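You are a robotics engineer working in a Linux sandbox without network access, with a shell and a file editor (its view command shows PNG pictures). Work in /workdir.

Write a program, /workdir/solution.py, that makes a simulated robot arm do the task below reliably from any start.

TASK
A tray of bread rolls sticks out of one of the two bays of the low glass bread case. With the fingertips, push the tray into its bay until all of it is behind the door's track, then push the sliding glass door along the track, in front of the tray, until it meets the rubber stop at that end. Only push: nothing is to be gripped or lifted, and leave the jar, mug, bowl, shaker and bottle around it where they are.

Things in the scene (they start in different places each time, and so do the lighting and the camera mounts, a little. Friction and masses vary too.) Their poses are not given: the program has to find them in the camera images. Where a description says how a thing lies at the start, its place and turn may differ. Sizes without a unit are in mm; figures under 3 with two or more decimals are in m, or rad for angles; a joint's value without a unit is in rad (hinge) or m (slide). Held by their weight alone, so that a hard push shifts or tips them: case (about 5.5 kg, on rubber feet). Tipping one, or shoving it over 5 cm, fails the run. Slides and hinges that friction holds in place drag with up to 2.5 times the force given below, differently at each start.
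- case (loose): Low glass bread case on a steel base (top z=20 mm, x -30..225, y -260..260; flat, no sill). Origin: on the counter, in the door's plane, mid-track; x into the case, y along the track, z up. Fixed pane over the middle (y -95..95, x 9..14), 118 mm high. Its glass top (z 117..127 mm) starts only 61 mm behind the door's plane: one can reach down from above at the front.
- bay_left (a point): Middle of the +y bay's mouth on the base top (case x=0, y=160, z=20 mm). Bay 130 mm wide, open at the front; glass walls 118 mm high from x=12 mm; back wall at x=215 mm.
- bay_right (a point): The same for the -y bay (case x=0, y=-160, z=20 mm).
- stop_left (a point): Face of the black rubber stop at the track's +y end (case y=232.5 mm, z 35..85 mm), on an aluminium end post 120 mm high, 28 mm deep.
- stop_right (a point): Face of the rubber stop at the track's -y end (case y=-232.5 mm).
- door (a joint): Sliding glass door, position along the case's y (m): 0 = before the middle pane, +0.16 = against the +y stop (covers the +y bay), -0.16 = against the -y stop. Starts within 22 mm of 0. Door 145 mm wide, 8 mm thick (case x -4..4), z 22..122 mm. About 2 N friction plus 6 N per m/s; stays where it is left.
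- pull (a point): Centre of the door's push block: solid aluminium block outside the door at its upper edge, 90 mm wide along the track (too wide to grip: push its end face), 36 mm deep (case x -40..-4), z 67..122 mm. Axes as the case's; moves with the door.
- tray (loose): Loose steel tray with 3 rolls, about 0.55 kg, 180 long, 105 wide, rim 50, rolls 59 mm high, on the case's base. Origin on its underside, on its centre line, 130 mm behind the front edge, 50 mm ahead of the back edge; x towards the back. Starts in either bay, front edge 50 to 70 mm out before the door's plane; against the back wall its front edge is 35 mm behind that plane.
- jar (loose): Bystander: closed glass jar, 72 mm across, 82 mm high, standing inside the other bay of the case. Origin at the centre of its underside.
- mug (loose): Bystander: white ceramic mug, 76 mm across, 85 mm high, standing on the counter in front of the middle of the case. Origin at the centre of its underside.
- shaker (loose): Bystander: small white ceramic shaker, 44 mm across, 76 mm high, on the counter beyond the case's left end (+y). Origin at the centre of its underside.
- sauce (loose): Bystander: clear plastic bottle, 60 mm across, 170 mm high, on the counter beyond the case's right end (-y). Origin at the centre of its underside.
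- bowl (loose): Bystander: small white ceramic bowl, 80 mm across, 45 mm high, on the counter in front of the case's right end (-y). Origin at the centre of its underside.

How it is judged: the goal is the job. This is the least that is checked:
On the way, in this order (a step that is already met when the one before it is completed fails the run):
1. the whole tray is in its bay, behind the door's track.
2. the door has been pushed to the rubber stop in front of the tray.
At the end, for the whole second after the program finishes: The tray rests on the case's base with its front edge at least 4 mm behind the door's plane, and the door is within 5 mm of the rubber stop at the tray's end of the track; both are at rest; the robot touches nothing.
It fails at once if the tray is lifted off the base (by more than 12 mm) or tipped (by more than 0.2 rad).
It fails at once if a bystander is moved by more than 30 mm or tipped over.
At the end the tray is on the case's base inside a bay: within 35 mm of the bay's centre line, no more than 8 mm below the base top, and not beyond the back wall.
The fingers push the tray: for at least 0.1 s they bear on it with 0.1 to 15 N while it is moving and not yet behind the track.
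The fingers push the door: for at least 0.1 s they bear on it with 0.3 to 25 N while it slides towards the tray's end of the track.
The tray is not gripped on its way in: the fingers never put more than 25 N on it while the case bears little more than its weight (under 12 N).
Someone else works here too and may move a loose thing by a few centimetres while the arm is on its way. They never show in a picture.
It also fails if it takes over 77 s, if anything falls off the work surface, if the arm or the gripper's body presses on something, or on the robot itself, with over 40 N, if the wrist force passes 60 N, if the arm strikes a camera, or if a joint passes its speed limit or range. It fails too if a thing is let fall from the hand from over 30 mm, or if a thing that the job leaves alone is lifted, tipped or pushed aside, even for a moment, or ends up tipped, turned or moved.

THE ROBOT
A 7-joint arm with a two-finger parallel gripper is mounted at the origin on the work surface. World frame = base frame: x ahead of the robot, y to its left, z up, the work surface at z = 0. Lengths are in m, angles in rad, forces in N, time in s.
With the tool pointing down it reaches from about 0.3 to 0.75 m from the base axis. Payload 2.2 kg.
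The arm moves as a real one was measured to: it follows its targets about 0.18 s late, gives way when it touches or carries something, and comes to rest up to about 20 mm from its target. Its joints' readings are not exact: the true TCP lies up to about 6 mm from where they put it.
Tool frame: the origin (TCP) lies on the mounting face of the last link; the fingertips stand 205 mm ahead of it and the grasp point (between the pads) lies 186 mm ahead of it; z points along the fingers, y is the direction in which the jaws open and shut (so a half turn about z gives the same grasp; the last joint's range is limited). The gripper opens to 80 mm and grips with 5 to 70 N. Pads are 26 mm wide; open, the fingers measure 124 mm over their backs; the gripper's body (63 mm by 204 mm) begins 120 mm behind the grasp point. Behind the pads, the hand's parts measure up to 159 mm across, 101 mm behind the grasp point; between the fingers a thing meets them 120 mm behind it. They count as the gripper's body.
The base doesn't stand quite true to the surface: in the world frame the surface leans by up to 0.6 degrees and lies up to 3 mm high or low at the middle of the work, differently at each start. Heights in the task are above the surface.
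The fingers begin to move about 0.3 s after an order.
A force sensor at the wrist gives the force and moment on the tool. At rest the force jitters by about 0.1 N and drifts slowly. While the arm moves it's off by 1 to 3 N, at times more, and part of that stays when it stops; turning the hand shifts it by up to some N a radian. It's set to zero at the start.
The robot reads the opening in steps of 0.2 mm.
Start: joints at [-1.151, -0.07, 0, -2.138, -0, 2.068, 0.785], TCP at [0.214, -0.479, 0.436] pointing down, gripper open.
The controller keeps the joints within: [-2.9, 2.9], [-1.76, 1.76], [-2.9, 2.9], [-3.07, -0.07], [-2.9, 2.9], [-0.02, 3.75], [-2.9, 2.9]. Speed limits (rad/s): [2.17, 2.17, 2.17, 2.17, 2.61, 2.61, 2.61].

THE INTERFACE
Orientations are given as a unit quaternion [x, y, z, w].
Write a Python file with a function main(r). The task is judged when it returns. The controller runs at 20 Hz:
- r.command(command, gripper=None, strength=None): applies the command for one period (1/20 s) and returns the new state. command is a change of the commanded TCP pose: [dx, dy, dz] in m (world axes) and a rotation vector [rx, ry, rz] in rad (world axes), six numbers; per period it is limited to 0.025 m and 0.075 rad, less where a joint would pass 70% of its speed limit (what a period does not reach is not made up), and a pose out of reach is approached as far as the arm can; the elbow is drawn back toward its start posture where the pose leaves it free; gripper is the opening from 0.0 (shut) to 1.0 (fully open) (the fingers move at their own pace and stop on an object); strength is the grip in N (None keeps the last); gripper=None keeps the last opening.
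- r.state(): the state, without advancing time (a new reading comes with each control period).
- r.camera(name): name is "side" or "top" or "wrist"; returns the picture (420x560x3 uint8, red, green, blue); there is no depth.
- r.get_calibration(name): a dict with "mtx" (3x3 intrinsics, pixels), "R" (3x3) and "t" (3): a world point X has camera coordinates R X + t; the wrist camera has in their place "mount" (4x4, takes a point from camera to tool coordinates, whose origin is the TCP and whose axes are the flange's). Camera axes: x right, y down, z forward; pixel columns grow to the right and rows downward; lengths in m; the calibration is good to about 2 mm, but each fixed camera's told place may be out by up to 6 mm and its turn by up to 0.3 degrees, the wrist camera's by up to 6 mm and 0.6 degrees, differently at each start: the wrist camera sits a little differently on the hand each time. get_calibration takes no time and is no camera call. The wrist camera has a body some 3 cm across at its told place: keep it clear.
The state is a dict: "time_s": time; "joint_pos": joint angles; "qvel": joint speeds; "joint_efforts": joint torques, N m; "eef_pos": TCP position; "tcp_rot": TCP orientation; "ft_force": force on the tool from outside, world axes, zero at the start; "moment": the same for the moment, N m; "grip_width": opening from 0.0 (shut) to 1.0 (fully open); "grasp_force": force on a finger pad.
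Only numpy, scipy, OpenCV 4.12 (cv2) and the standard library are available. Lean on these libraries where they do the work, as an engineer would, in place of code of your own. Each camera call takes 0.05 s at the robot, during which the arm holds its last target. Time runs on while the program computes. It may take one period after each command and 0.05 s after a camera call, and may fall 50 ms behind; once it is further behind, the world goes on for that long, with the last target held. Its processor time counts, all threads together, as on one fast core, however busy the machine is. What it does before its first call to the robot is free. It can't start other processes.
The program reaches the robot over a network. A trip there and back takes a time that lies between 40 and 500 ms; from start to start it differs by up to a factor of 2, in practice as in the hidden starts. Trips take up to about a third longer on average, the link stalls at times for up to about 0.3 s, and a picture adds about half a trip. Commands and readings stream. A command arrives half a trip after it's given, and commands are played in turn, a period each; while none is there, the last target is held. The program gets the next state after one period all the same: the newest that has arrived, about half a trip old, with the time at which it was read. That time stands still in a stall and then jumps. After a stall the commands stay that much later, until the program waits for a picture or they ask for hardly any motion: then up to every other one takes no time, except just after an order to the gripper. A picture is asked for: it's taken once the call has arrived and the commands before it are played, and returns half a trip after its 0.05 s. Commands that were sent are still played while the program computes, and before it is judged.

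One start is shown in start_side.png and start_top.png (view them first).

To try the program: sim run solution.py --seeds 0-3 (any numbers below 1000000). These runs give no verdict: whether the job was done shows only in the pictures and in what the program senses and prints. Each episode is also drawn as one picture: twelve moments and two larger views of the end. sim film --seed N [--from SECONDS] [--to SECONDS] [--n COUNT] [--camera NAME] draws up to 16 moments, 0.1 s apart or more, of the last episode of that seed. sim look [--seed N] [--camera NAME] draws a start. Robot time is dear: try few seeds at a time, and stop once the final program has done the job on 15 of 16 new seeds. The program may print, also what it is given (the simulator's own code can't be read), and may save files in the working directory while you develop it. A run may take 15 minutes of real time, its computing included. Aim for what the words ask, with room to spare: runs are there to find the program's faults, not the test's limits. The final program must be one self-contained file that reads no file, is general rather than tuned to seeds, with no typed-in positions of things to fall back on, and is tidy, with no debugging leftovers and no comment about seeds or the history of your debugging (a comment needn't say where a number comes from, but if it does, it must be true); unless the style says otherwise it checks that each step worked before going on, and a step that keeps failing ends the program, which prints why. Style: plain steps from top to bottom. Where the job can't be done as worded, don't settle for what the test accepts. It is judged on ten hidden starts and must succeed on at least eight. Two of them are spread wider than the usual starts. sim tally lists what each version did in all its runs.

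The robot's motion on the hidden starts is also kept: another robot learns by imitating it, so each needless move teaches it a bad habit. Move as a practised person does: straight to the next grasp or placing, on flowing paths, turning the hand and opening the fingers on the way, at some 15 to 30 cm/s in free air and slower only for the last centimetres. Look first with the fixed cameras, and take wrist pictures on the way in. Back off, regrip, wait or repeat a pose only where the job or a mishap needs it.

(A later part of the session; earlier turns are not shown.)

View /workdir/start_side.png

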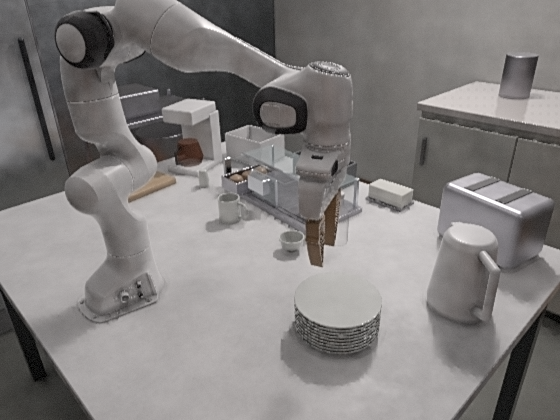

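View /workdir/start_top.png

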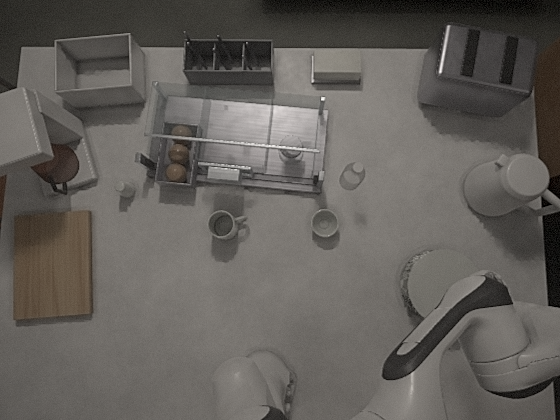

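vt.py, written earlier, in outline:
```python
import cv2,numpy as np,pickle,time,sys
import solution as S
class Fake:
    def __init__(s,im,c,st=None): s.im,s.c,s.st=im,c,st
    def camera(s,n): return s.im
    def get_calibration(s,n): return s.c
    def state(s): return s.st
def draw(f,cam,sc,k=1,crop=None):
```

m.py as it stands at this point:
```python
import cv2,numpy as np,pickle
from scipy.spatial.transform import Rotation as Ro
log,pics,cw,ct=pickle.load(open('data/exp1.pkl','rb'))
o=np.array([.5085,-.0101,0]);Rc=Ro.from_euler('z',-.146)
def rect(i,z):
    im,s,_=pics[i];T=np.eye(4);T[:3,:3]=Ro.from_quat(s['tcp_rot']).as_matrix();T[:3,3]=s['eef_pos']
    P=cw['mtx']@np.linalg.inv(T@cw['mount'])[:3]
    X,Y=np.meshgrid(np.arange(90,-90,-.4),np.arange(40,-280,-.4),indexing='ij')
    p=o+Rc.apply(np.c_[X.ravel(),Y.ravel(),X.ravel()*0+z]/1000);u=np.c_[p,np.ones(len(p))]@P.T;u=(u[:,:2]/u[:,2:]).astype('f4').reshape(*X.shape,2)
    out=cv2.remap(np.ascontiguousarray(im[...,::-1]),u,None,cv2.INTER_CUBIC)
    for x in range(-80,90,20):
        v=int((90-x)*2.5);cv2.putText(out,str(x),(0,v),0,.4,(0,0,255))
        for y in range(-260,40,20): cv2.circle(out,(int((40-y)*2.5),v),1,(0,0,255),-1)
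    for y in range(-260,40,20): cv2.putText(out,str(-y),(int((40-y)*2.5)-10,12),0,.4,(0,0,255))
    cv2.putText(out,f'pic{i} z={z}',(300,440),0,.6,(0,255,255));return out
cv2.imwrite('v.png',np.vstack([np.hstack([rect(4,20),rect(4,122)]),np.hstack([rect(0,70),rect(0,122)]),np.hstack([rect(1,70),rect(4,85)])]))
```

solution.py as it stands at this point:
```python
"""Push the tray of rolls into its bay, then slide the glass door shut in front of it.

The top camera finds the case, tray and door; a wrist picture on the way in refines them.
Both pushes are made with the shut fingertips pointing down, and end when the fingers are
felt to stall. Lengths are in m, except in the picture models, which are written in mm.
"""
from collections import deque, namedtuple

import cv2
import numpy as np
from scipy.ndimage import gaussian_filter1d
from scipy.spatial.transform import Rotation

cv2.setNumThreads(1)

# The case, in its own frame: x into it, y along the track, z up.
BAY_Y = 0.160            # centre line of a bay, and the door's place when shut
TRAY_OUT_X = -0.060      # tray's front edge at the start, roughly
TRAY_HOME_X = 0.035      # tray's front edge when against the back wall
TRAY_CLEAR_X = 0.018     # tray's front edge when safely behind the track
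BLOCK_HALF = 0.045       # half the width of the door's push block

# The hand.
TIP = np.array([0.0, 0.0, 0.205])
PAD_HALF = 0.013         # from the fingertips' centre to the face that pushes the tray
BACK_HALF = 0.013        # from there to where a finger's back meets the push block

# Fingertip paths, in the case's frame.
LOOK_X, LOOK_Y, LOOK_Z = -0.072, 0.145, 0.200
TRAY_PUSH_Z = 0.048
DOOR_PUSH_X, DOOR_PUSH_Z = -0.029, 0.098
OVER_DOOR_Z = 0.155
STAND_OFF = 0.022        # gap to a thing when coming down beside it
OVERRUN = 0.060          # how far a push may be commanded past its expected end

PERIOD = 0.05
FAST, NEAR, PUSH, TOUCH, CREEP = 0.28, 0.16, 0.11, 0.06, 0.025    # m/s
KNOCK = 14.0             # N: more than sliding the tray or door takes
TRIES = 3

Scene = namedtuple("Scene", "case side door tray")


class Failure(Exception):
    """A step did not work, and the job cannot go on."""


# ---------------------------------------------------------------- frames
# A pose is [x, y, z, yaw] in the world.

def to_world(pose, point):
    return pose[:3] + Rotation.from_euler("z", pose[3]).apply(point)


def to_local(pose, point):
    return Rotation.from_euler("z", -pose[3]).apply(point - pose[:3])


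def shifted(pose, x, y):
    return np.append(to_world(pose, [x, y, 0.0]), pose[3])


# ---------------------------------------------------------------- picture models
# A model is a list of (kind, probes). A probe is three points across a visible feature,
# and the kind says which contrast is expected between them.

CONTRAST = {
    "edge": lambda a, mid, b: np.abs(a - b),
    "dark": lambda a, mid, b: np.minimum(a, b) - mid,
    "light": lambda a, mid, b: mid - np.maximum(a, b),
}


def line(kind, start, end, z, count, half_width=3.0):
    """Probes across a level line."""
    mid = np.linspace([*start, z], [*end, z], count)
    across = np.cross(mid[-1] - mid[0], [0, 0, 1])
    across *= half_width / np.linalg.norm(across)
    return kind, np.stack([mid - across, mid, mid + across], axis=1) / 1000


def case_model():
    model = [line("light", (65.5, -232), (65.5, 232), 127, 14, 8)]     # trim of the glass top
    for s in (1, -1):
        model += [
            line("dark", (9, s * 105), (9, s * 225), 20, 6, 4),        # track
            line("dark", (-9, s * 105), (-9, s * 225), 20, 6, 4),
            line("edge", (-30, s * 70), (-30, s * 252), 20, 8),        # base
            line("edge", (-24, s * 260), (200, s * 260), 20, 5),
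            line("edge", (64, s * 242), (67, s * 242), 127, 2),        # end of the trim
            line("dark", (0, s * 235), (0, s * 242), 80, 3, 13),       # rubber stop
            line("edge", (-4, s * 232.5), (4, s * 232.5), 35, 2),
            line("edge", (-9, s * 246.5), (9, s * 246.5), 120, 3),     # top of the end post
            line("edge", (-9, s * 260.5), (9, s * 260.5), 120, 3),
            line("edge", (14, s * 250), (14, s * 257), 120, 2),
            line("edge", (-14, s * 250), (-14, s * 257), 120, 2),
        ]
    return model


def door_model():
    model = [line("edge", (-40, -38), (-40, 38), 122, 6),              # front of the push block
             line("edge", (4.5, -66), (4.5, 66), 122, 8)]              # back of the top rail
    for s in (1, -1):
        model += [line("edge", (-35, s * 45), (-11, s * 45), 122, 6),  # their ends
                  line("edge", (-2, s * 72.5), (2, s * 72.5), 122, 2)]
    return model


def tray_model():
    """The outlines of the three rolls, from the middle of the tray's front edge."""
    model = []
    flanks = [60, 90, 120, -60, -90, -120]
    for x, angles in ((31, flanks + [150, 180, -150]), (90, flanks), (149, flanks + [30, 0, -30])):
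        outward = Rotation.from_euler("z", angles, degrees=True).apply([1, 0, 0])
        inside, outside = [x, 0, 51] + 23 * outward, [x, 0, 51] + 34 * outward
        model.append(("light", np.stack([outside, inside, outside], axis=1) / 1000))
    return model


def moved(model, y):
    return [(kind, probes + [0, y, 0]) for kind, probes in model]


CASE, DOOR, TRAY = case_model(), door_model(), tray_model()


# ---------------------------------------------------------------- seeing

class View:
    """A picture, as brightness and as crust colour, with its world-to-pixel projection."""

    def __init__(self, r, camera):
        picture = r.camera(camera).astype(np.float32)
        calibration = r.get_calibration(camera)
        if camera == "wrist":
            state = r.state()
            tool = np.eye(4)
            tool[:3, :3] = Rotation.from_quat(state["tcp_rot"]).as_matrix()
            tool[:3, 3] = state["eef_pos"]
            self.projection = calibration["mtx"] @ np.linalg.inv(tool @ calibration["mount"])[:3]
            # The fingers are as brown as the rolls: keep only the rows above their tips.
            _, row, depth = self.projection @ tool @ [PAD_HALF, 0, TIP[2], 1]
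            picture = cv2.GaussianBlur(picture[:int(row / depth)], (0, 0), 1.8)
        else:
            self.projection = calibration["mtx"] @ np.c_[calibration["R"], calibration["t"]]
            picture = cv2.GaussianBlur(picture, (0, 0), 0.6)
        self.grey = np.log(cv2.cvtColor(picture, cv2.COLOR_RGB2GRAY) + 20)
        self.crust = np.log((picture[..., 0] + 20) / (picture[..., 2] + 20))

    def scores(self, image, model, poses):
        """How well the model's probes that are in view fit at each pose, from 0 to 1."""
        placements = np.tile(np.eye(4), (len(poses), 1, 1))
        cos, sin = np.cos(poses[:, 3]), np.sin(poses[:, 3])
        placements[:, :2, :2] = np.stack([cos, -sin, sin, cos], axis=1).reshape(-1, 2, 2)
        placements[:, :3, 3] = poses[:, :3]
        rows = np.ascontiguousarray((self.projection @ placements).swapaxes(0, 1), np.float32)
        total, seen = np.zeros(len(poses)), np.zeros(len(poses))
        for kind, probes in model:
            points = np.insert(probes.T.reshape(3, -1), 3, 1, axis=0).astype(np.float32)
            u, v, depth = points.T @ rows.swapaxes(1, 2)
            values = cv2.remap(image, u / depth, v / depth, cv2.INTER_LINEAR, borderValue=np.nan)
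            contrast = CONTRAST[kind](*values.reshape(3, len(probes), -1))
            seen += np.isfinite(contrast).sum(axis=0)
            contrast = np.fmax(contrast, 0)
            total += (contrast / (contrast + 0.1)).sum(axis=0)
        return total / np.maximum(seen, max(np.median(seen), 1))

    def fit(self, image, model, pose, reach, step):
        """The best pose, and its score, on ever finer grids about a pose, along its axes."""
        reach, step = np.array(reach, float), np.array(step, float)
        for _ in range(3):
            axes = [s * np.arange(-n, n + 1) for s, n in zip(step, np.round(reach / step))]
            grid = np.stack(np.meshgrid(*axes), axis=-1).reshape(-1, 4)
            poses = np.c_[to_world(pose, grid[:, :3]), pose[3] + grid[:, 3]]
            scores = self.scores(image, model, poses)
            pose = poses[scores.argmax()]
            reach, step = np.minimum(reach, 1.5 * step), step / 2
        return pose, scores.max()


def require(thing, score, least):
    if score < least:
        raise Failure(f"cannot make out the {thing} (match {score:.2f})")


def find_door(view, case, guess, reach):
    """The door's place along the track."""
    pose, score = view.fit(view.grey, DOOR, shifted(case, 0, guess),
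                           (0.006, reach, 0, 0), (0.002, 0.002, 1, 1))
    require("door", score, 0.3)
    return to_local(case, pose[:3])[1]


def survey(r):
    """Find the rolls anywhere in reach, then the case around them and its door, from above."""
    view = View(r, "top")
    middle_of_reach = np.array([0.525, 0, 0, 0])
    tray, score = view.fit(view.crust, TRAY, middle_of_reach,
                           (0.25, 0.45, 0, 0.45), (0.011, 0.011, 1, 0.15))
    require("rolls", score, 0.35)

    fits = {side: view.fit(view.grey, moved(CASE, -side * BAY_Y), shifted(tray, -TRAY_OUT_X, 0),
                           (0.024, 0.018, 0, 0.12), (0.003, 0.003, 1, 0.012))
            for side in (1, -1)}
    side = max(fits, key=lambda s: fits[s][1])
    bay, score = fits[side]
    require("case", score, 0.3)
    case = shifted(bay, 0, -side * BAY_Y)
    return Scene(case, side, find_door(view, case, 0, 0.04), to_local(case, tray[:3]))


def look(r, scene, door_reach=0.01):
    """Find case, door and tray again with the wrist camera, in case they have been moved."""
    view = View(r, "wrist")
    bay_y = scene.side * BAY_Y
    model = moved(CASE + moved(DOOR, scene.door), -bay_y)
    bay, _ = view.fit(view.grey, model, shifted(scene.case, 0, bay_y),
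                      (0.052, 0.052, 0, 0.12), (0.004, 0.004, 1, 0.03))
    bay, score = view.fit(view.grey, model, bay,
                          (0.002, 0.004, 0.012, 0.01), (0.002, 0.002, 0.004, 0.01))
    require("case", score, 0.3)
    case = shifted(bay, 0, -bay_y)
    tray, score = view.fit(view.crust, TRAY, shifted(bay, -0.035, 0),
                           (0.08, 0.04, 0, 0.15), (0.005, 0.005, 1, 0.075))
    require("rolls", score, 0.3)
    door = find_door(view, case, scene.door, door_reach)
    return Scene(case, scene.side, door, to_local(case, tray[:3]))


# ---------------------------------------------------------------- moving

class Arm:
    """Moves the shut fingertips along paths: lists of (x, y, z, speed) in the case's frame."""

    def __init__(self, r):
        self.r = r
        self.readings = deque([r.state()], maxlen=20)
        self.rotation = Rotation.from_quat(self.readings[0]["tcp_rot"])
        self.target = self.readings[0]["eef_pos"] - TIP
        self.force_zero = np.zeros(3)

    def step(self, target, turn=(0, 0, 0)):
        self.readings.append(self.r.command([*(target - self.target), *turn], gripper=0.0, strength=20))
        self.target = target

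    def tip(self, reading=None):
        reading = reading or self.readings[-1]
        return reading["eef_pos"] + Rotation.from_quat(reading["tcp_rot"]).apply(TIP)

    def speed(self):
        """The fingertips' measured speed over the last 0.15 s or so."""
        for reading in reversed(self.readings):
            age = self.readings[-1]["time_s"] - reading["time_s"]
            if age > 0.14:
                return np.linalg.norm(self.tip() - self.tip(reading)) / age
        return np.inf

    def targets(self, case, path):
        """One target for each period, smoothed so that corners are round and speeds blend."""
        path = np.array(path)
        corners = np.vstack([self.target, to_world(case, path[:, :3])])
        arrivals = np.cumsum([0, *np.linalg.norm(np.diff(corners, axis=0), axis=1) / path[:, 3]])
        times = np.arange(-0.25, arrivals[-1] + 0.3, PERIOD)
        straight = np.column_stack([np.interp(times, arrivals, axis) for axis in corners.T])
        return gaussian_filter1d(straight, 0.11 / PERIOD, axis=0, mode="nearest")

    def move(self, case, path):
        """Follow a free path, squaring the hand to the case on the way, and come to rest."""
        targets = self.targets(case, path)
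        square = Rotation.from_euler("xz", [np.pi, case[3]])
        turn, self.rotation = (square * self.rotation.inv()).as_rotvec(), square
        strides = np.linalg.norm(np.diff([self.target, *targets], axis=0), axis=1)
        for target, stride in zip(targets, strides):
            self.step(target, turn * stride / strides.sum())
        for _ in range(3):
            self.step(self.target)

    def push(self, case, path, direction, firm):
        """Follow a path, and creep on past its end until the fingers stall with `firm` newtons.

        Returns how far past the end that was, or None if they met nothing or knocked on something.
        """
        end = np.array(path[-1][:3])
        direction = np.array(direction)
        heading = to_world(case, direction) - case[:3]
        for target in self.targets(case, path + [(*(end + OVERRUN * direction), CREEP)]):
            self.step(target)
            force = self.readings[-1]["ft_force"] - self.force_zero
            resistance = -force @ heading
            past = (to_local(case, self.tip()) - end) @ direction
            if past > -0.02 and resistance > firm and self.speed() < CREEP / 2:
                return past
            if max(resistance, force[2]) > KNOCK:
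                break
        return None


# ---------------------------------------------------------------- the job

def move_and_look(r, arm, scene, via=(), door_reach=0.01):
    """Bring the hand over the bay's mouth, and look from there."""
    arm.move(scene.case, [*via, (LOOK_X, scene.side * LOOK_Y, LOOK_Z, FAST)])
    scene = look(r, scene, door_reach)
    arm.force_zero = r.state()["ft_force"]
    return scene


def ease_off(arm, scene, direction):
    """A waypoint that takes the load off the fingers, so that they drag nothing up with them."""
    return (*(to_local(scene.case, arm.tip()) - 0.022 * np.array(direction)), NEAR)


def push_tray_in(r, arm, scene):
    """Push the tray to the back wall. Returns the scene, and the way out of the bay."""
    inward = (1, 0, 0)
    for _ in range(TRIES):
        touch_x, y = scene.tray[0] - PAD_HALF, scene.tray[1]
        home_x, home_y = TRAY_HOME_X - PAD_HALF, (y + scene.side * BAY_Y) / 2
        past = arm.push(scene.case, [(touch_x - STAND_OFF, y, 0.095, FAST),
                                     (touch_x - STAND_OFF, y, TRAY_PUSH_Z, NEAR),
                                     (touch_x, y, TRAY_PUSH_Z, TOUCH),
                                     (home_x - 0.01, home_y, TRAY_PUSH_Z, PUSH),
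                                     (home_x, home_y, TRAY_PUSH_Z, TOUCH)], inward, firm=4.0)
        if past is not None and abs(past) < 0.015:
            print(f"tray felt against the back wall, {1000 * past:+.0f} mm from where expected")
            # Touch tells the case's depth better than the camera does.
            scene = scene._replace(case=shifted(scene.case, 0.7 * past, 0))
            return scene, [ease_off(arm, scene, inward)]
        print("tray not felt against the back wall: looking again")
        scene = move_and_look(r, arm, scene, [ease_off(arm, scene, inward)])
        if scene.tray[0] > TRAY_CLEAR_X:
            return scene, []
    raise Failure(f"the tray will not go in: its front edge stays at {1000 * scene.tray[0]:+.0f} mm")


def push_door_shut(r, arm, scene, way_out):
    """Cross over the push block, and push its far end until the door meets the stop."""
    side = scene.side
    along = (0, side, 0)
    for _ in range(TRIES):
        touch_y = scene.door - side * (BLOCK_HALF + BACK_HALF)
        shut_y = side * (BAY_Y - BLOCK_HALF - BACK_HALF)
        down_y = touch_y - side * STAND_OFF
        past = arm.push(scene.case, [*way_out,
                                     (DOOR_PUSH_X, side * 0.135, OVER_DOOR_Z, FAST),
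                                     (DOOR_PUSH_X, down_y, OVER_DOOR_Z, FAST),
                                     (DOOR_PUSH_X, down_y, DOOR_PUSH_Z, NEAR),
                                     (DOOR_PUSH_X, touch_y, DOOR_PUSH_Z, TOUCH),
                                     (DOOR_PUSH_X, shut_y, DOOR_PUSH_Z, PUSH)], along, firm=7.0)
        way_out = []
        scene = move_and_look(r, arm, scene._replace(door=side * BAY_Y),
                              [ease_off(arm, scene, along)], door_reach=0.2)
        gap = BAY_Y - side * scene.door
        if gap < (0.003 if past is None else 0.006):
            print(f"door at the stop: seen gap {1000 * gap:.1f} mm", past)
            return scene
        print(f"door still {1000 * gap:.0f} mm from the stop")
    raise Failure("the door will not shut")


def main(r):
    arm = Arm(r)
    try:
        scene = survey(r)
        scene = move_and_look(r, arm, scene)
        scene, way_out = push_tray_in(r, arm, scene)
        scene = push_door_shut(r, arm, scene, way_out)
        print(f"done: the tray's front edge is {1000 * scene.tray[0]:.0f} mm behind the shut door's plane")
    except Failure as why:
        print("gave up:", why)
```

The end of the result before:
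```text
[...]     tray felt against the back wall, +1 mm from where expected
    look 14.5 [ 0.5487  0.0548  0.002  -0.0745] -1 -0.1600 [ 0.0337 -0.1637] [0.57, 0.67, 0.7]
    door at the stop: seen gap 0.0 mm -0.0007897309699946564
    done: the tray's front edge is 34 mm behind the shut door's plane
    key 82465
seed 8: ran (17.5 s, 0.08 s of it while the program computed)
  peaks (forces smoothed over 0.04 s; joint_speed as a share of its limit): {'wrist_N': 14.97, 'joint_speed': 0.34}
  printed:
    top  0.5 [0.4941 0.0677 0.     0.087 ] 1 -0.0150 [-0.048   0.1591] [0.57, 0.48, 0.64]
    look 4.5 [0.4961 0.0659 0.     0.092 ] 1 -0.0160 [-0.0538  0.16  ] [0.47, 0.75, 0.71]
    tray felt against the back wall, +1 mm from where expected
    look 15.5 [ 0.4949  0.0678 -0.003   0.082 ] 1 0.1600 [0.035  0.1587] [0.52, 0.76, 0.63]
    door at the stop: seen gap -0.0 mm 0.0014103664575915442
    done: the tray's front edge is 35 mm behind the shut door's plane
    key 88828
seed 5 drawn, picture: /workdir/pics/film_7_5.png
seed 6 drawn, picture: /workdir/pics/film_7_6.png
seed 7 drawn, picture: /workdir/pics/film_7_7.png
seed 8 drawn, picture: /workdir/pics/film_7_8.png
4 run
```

```bash
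cd /workdir; cat > an.py <<'E'
from vt import *
from scipy.spatial.transform import Rotation as Ro
ims=[];pl=[]
for k in sys.argv[1:]:
    D=pickle.load(open(f'data/r_{k}.pkl','rb'))
    for (n,im,c,st,i),sc in list(zip(D['pics'],D['scenes']))[1:3]:
        ims.append(draw(Fake(im,c,st),n,S.Scene(*sc))[:330])
    a,b=D['pics'][0][1],D['pics'][-1][1]
    ims.append(np.dstack([b[...,1],b[...,1],a[...,1]])[:330])
    sc=S.Scene(*D['scenes'][1])
    cmd=S.to_local(sc.case,D['s0']['eef_pos']-S.TIP+np.cumsum([c[:3] for c,_ in D['log']],0))*1000
    tip=S.to_local(sc.case,np.array([s['eef_pos']+Ro.from_quat(s['tcp_rot']).apply(S.TIP) for _,s in D['log']]))*1000
    F=Ro.from_euler('z',-sc.case[3]).apply([s['ft_force'] for _,s in D['log']]);T=np.array([s['time_s'] for _,s in D['log']])
    im=np.full((400,1700,3),255,'u1');s=sc.side
    def poly(x,y,col): cv2.polylines(im,[np.c_[x,y].astype('i4')],False,col,1,cv2.LINE_AA)
    def box(x0,x1,y0,y1,f): poly(*f(np.array([x0,x1,x1,x0,x0]),np.array([y0,y0,y1,y1,y0])),(0,0,0))
    xz=lambda x,z:(240+x*1.8,390-z*1.8);yz=lambda y,z:(580+y*1.8,390-z*1.8);yx=lambda y,x:(580+y*1.8,300-x*1.8)
    d=sc.door*s*1000
    box(-40,4,67,122,xz);box(sc.tray[0]*1000,60,20,70,xz);box(d-45,d+45,67,122,yz);box(d-45,200,-40,-4,yx)
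    for p,col in((cmd,(255,0,0)),(tip,(0,0,255))):
        poly(*xz(p[:,0],p[:,2]),col);poly(*yz(p[:,1]*s,p[:,2]),col);poly(*yx(p[:,1]*s,p[:,0]),(col[0],160,col[2]))
    for j,col in enumerate(((0,0,255),(0,160,0),(255,0,0))): poly(960+T*42,130-F[:,j]*7,col)
    for f in(-10,0,10): poly([960,1700],[130-7*f]*2,(200,200,200))
    Tu,iu=np.unique(T,return_index=True);v=np.linalg.norm(np.gradient(tip[iu],Tu,axis=0),axis=1);poly(960+Tu*42,390-v*.4,(0,0,0))
    for t in range(18): cv2.putText(im,str(t),(956+42*t,399),0,.3,(0,0,0))
    pl.append(im)
tile(ims,3);tile(pl,1,'v2.png')
E
python3 an.py 96703 76857 82465 88828
```

View /workdir/v.png

View /workdir/v2.png

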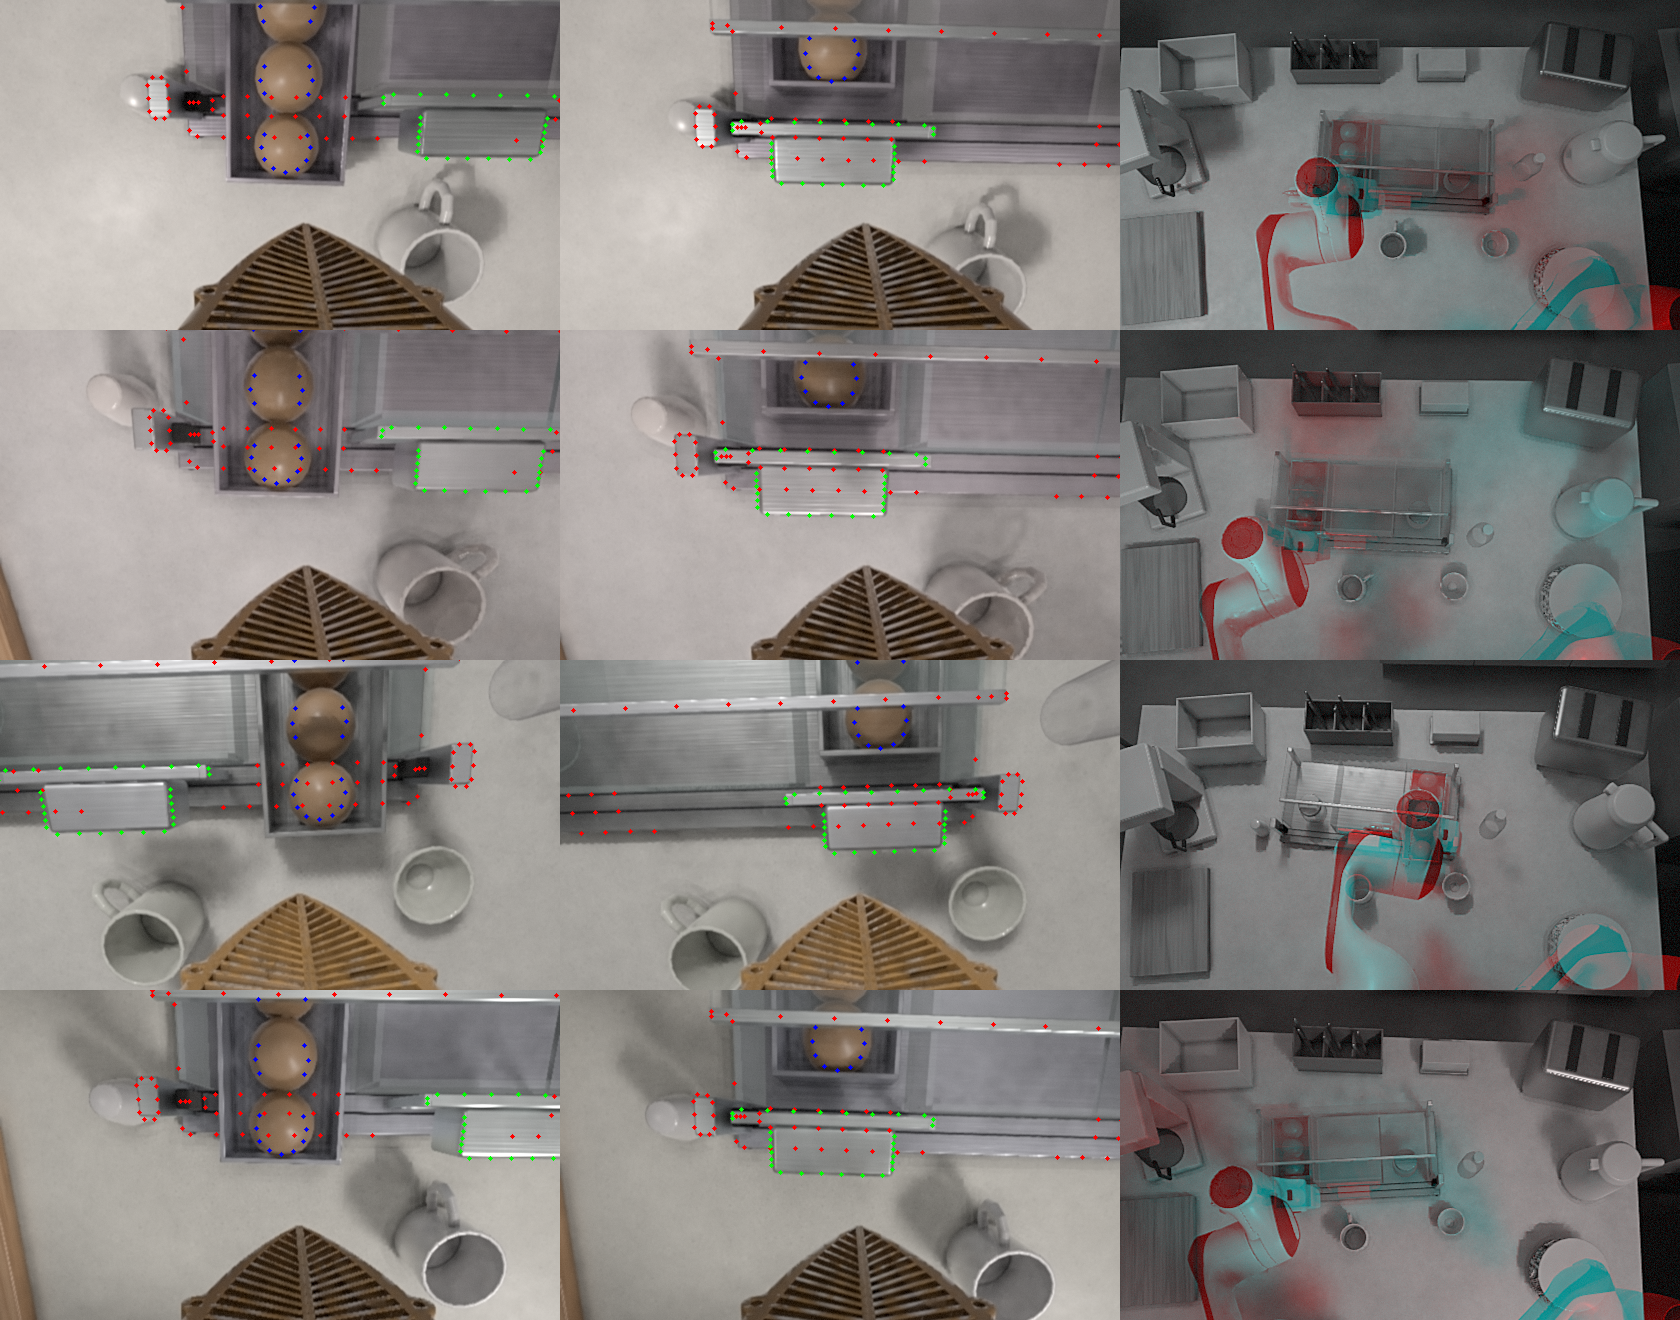

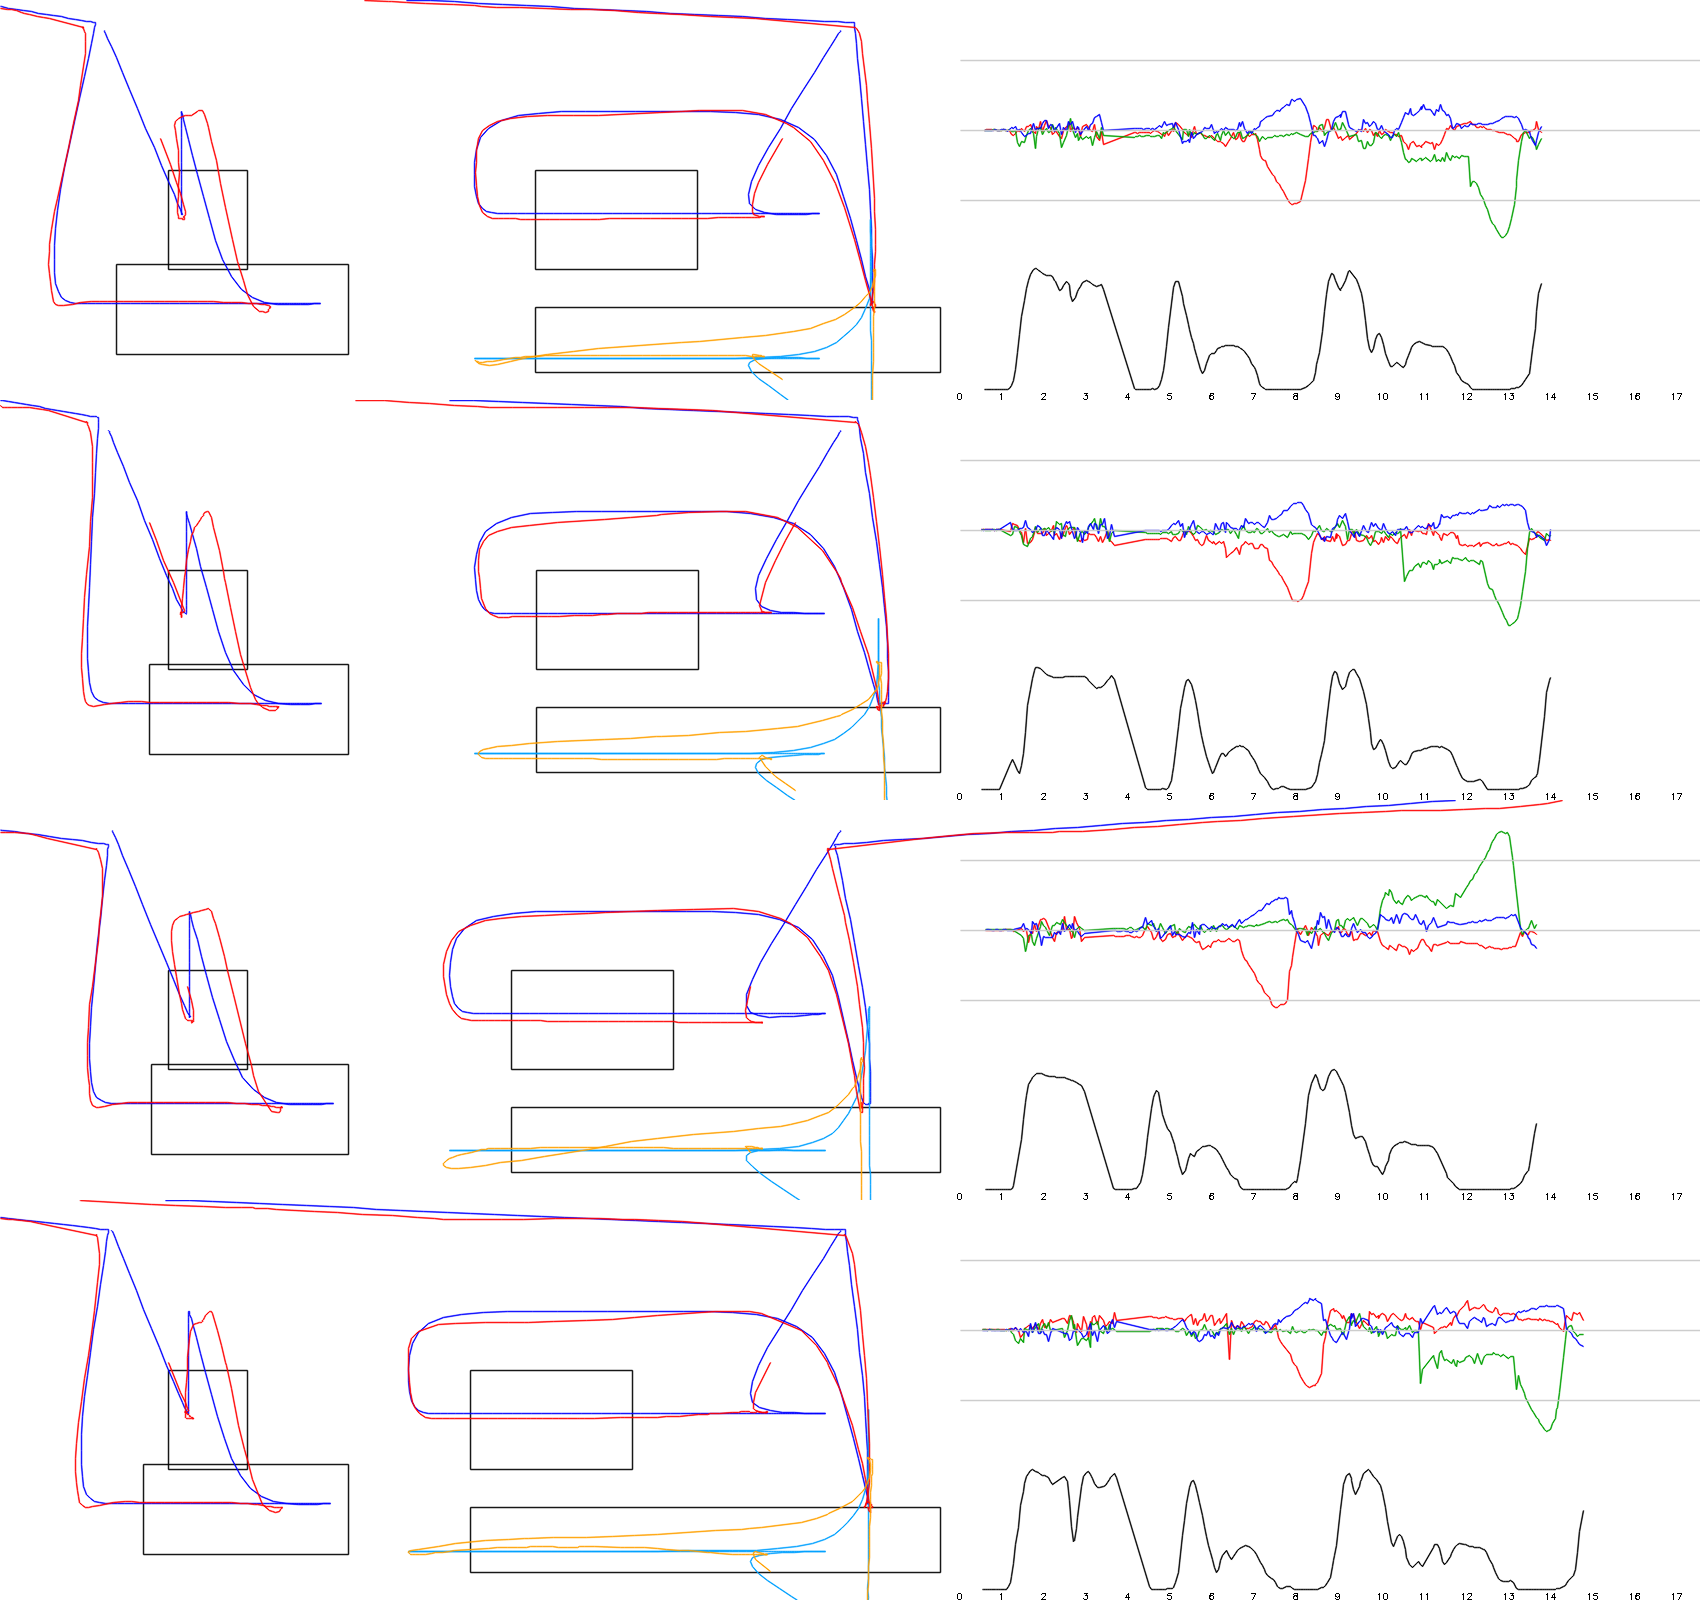

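```bash
cd /workdir; python3 - <<'E'
s=open('solution.py').read()
a=s.index("def look(");b=s.index("# ---------------------------------------------------------------- moving")
s=s[:a]+'''def look(r, scene):
    """Find case, door and tray again with the wrist camera, in case they have been moved.

    A door whose place is known helps to find the case; if it is None, the whole track is searched.
    """
    view = View(r, "wrist")
    bay_y = scene.side * BAY_Y
    if scene.door is None:
        model, door_guess, door_reach = CASE, bay_y / 2, 0.13
    else:
        model, door_guess, door_reach = CASE + moved(DOOR, scene.door), scene.door, 0.01
    model = moved(model, -bay_y)
    bay, _ = view.fit(view.grey, model, shifted(scene.case, 0, bay_y),
                      (0.06, 0.06, 0, 0.15), (0.003, 0.004, 1, 0.025))
    bay, score = view.fit(view.grey, model, bay,
                          (0.002, 0.014, 0.012, 0.02), (0.002, 0.002, 0.003, 0.01))
    require("case", score, 0.3)
    case = shifted(bay, 0, -bay_y)
    door = find_door(view, case, door_guess, door_reach)
    tray, score = view.fit(view.crust, TRAY, shifted(bay, -0.035, 0),
                           (0.08, 0.04, 0, 0.15), (0.005, 0.005, 1, 0.075))
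    require("rolls", score, 0.3)
    return Scene(case, scene.side, door, to_local(case, tray[:3]))


'''+s[b:]
open('solution.py','w').write(s)
E
cat > rb.py <<'E'
from vt import *
import glob
rng=np.random.default_rng(0);ims=[]
for fn in sorted(glob.glob('data/r_*.pkl')):
    D=pickle.load(open(fn,'rb'));top=S.survey(Fake(*D['pics'][0][1:4]))
    W=[p for p in D['pics'] if p[0]=='wrist']
    for j,(n,im,c,st,i) in enumerate((W[0],W[-1])):
        f=Fake(im,c,st);R=[]
        for t in range(8):
            pr=top._replace(door=None if j else top.door)
            if t:
                b=S.shifted(top.case,0,top.side*.16)+rng.uniform(-1,1,4)*[.04,.04,0,.1];pr=pr._replace(case=S.shifted(b,0,-top.side*.16))
            SC.clear();sc=S.look(f,pr);R.append(np.r_[(S.shifted(sc.case,0,sc.side*.16)-S.shifted(top.case,0,top.side*.16)),sc.door,sc.tray[:2]]*1000)
            if t==0: s0=[s for _,s in SC];ims.append(draw(f,n,sc)[:240])
        print(fn[7:12],j,np.round(R[0],1),'spread',np.round(np.ptp(R,axis=0),1),s0)
tile(ims[:18],3)
E
OPENBLAS_NUM_THREADS=1 python3 rb.py
```

```text
76857 0 [  6.2  -9.7  -6.8  -2.5  21.  -50.  171.3] spread [ 0.8  7.9 16.5  6.3  1.   1.3  8.8] [0.44, 0.57, 0.76]
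76857 1 [  6.6  -1.2   7.5  -8.8 158.   33.7 158.8] spread [ 0.5  6.  14.3  2.1  1.5  3.7  6.2] [0.47, 0.6, 0.74]
82465 0 [   0.3   -3.     6.8   -2.5   -7.   -47.5 -165. ] spread [0.6 0.7 1.5 3.1 1.  1.3 3.7] [0.52, 0.71, 0.77]
82465 1 [  -3.4   -4.2    1.5    6.2 -160.    32.5 -161.2] spread [ 3.3 42.6  3.   2.4 42.5  1.2 42.3] [0.5, 0.7, 0.66]
88828 0 [  1.7  -2.3   1.5   2.5 -15.  -55.  160. ] spread [0.6 0.5 1.5 4.2 1.  1.3 0. ] [0.48, 0.71, 0.75]
88828 1 [  3.2 -12.3  -9.8  -6.3 173.5  34.5 177.5] spread [ 2.3 26.8  5.2 17.9 26.   0.4 27.5] [0.48, 0.62, 0.71]
96703 0 [  7.5  -8.   -3.8   1.3  21.  -68.8 162.5] spread [0.4 0.5 1.5 4.  1.  0.  1.2] [0.5, 0.6, 0.77]
96703 1 [  5.6  -5.4  -9.8  -2.5 157.5  35.  162.5] spread [15.5 20.5  5.2  8.6 19.5 17.5 18.8] [0.53, 0.72, 0.75]
```

```bash
cd /workdir; cat > m.py <<'E'
from vt import *
import glob
ims=[]
for fn in sorted(glob.glob('data/r_*.pkl')):
    D=pickle.load(open(fn,'rb'));sc=S.Scene(*D['scenes'][2])
    for n,im,c,st,i in D['pics'][1:3]:
        P=S.View(Fake(im,c,st),n).projection
        X,Y=np.meshgrid(np.arange(80,-45,-1/3),np.arange(40,300,1/3),indexing='ij')
        p=S.to_world(sc.case,np.c_[X.ravel(),sc.side*Y.ravel(),X.ravel()*0+120]/1000);u=np.c_[p,np.ones(len(p))]@P.T;u=(u[:,:2]/u[:,2:]).astype('f4').reshape(*X.shape,2)
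        out=cv2.remap(np.ascontiguousarray(im[...,::-1]),u,None,cv2.INTER_CUBIC)
        for x in range(-40,80,20):
            for y in range(40,300,20): cv2.circle(out,((y-40)*3,(80-x)*3),1,(0,0,255),-1)
        for y in range(40,300,20): cv2.putText(out,str(y),((y-40)*3-10,370),0,.4,(0,0,255))
        ims.append(out)
tile(ims,2)
E
python3 m.py
```

View /workdir/v.png

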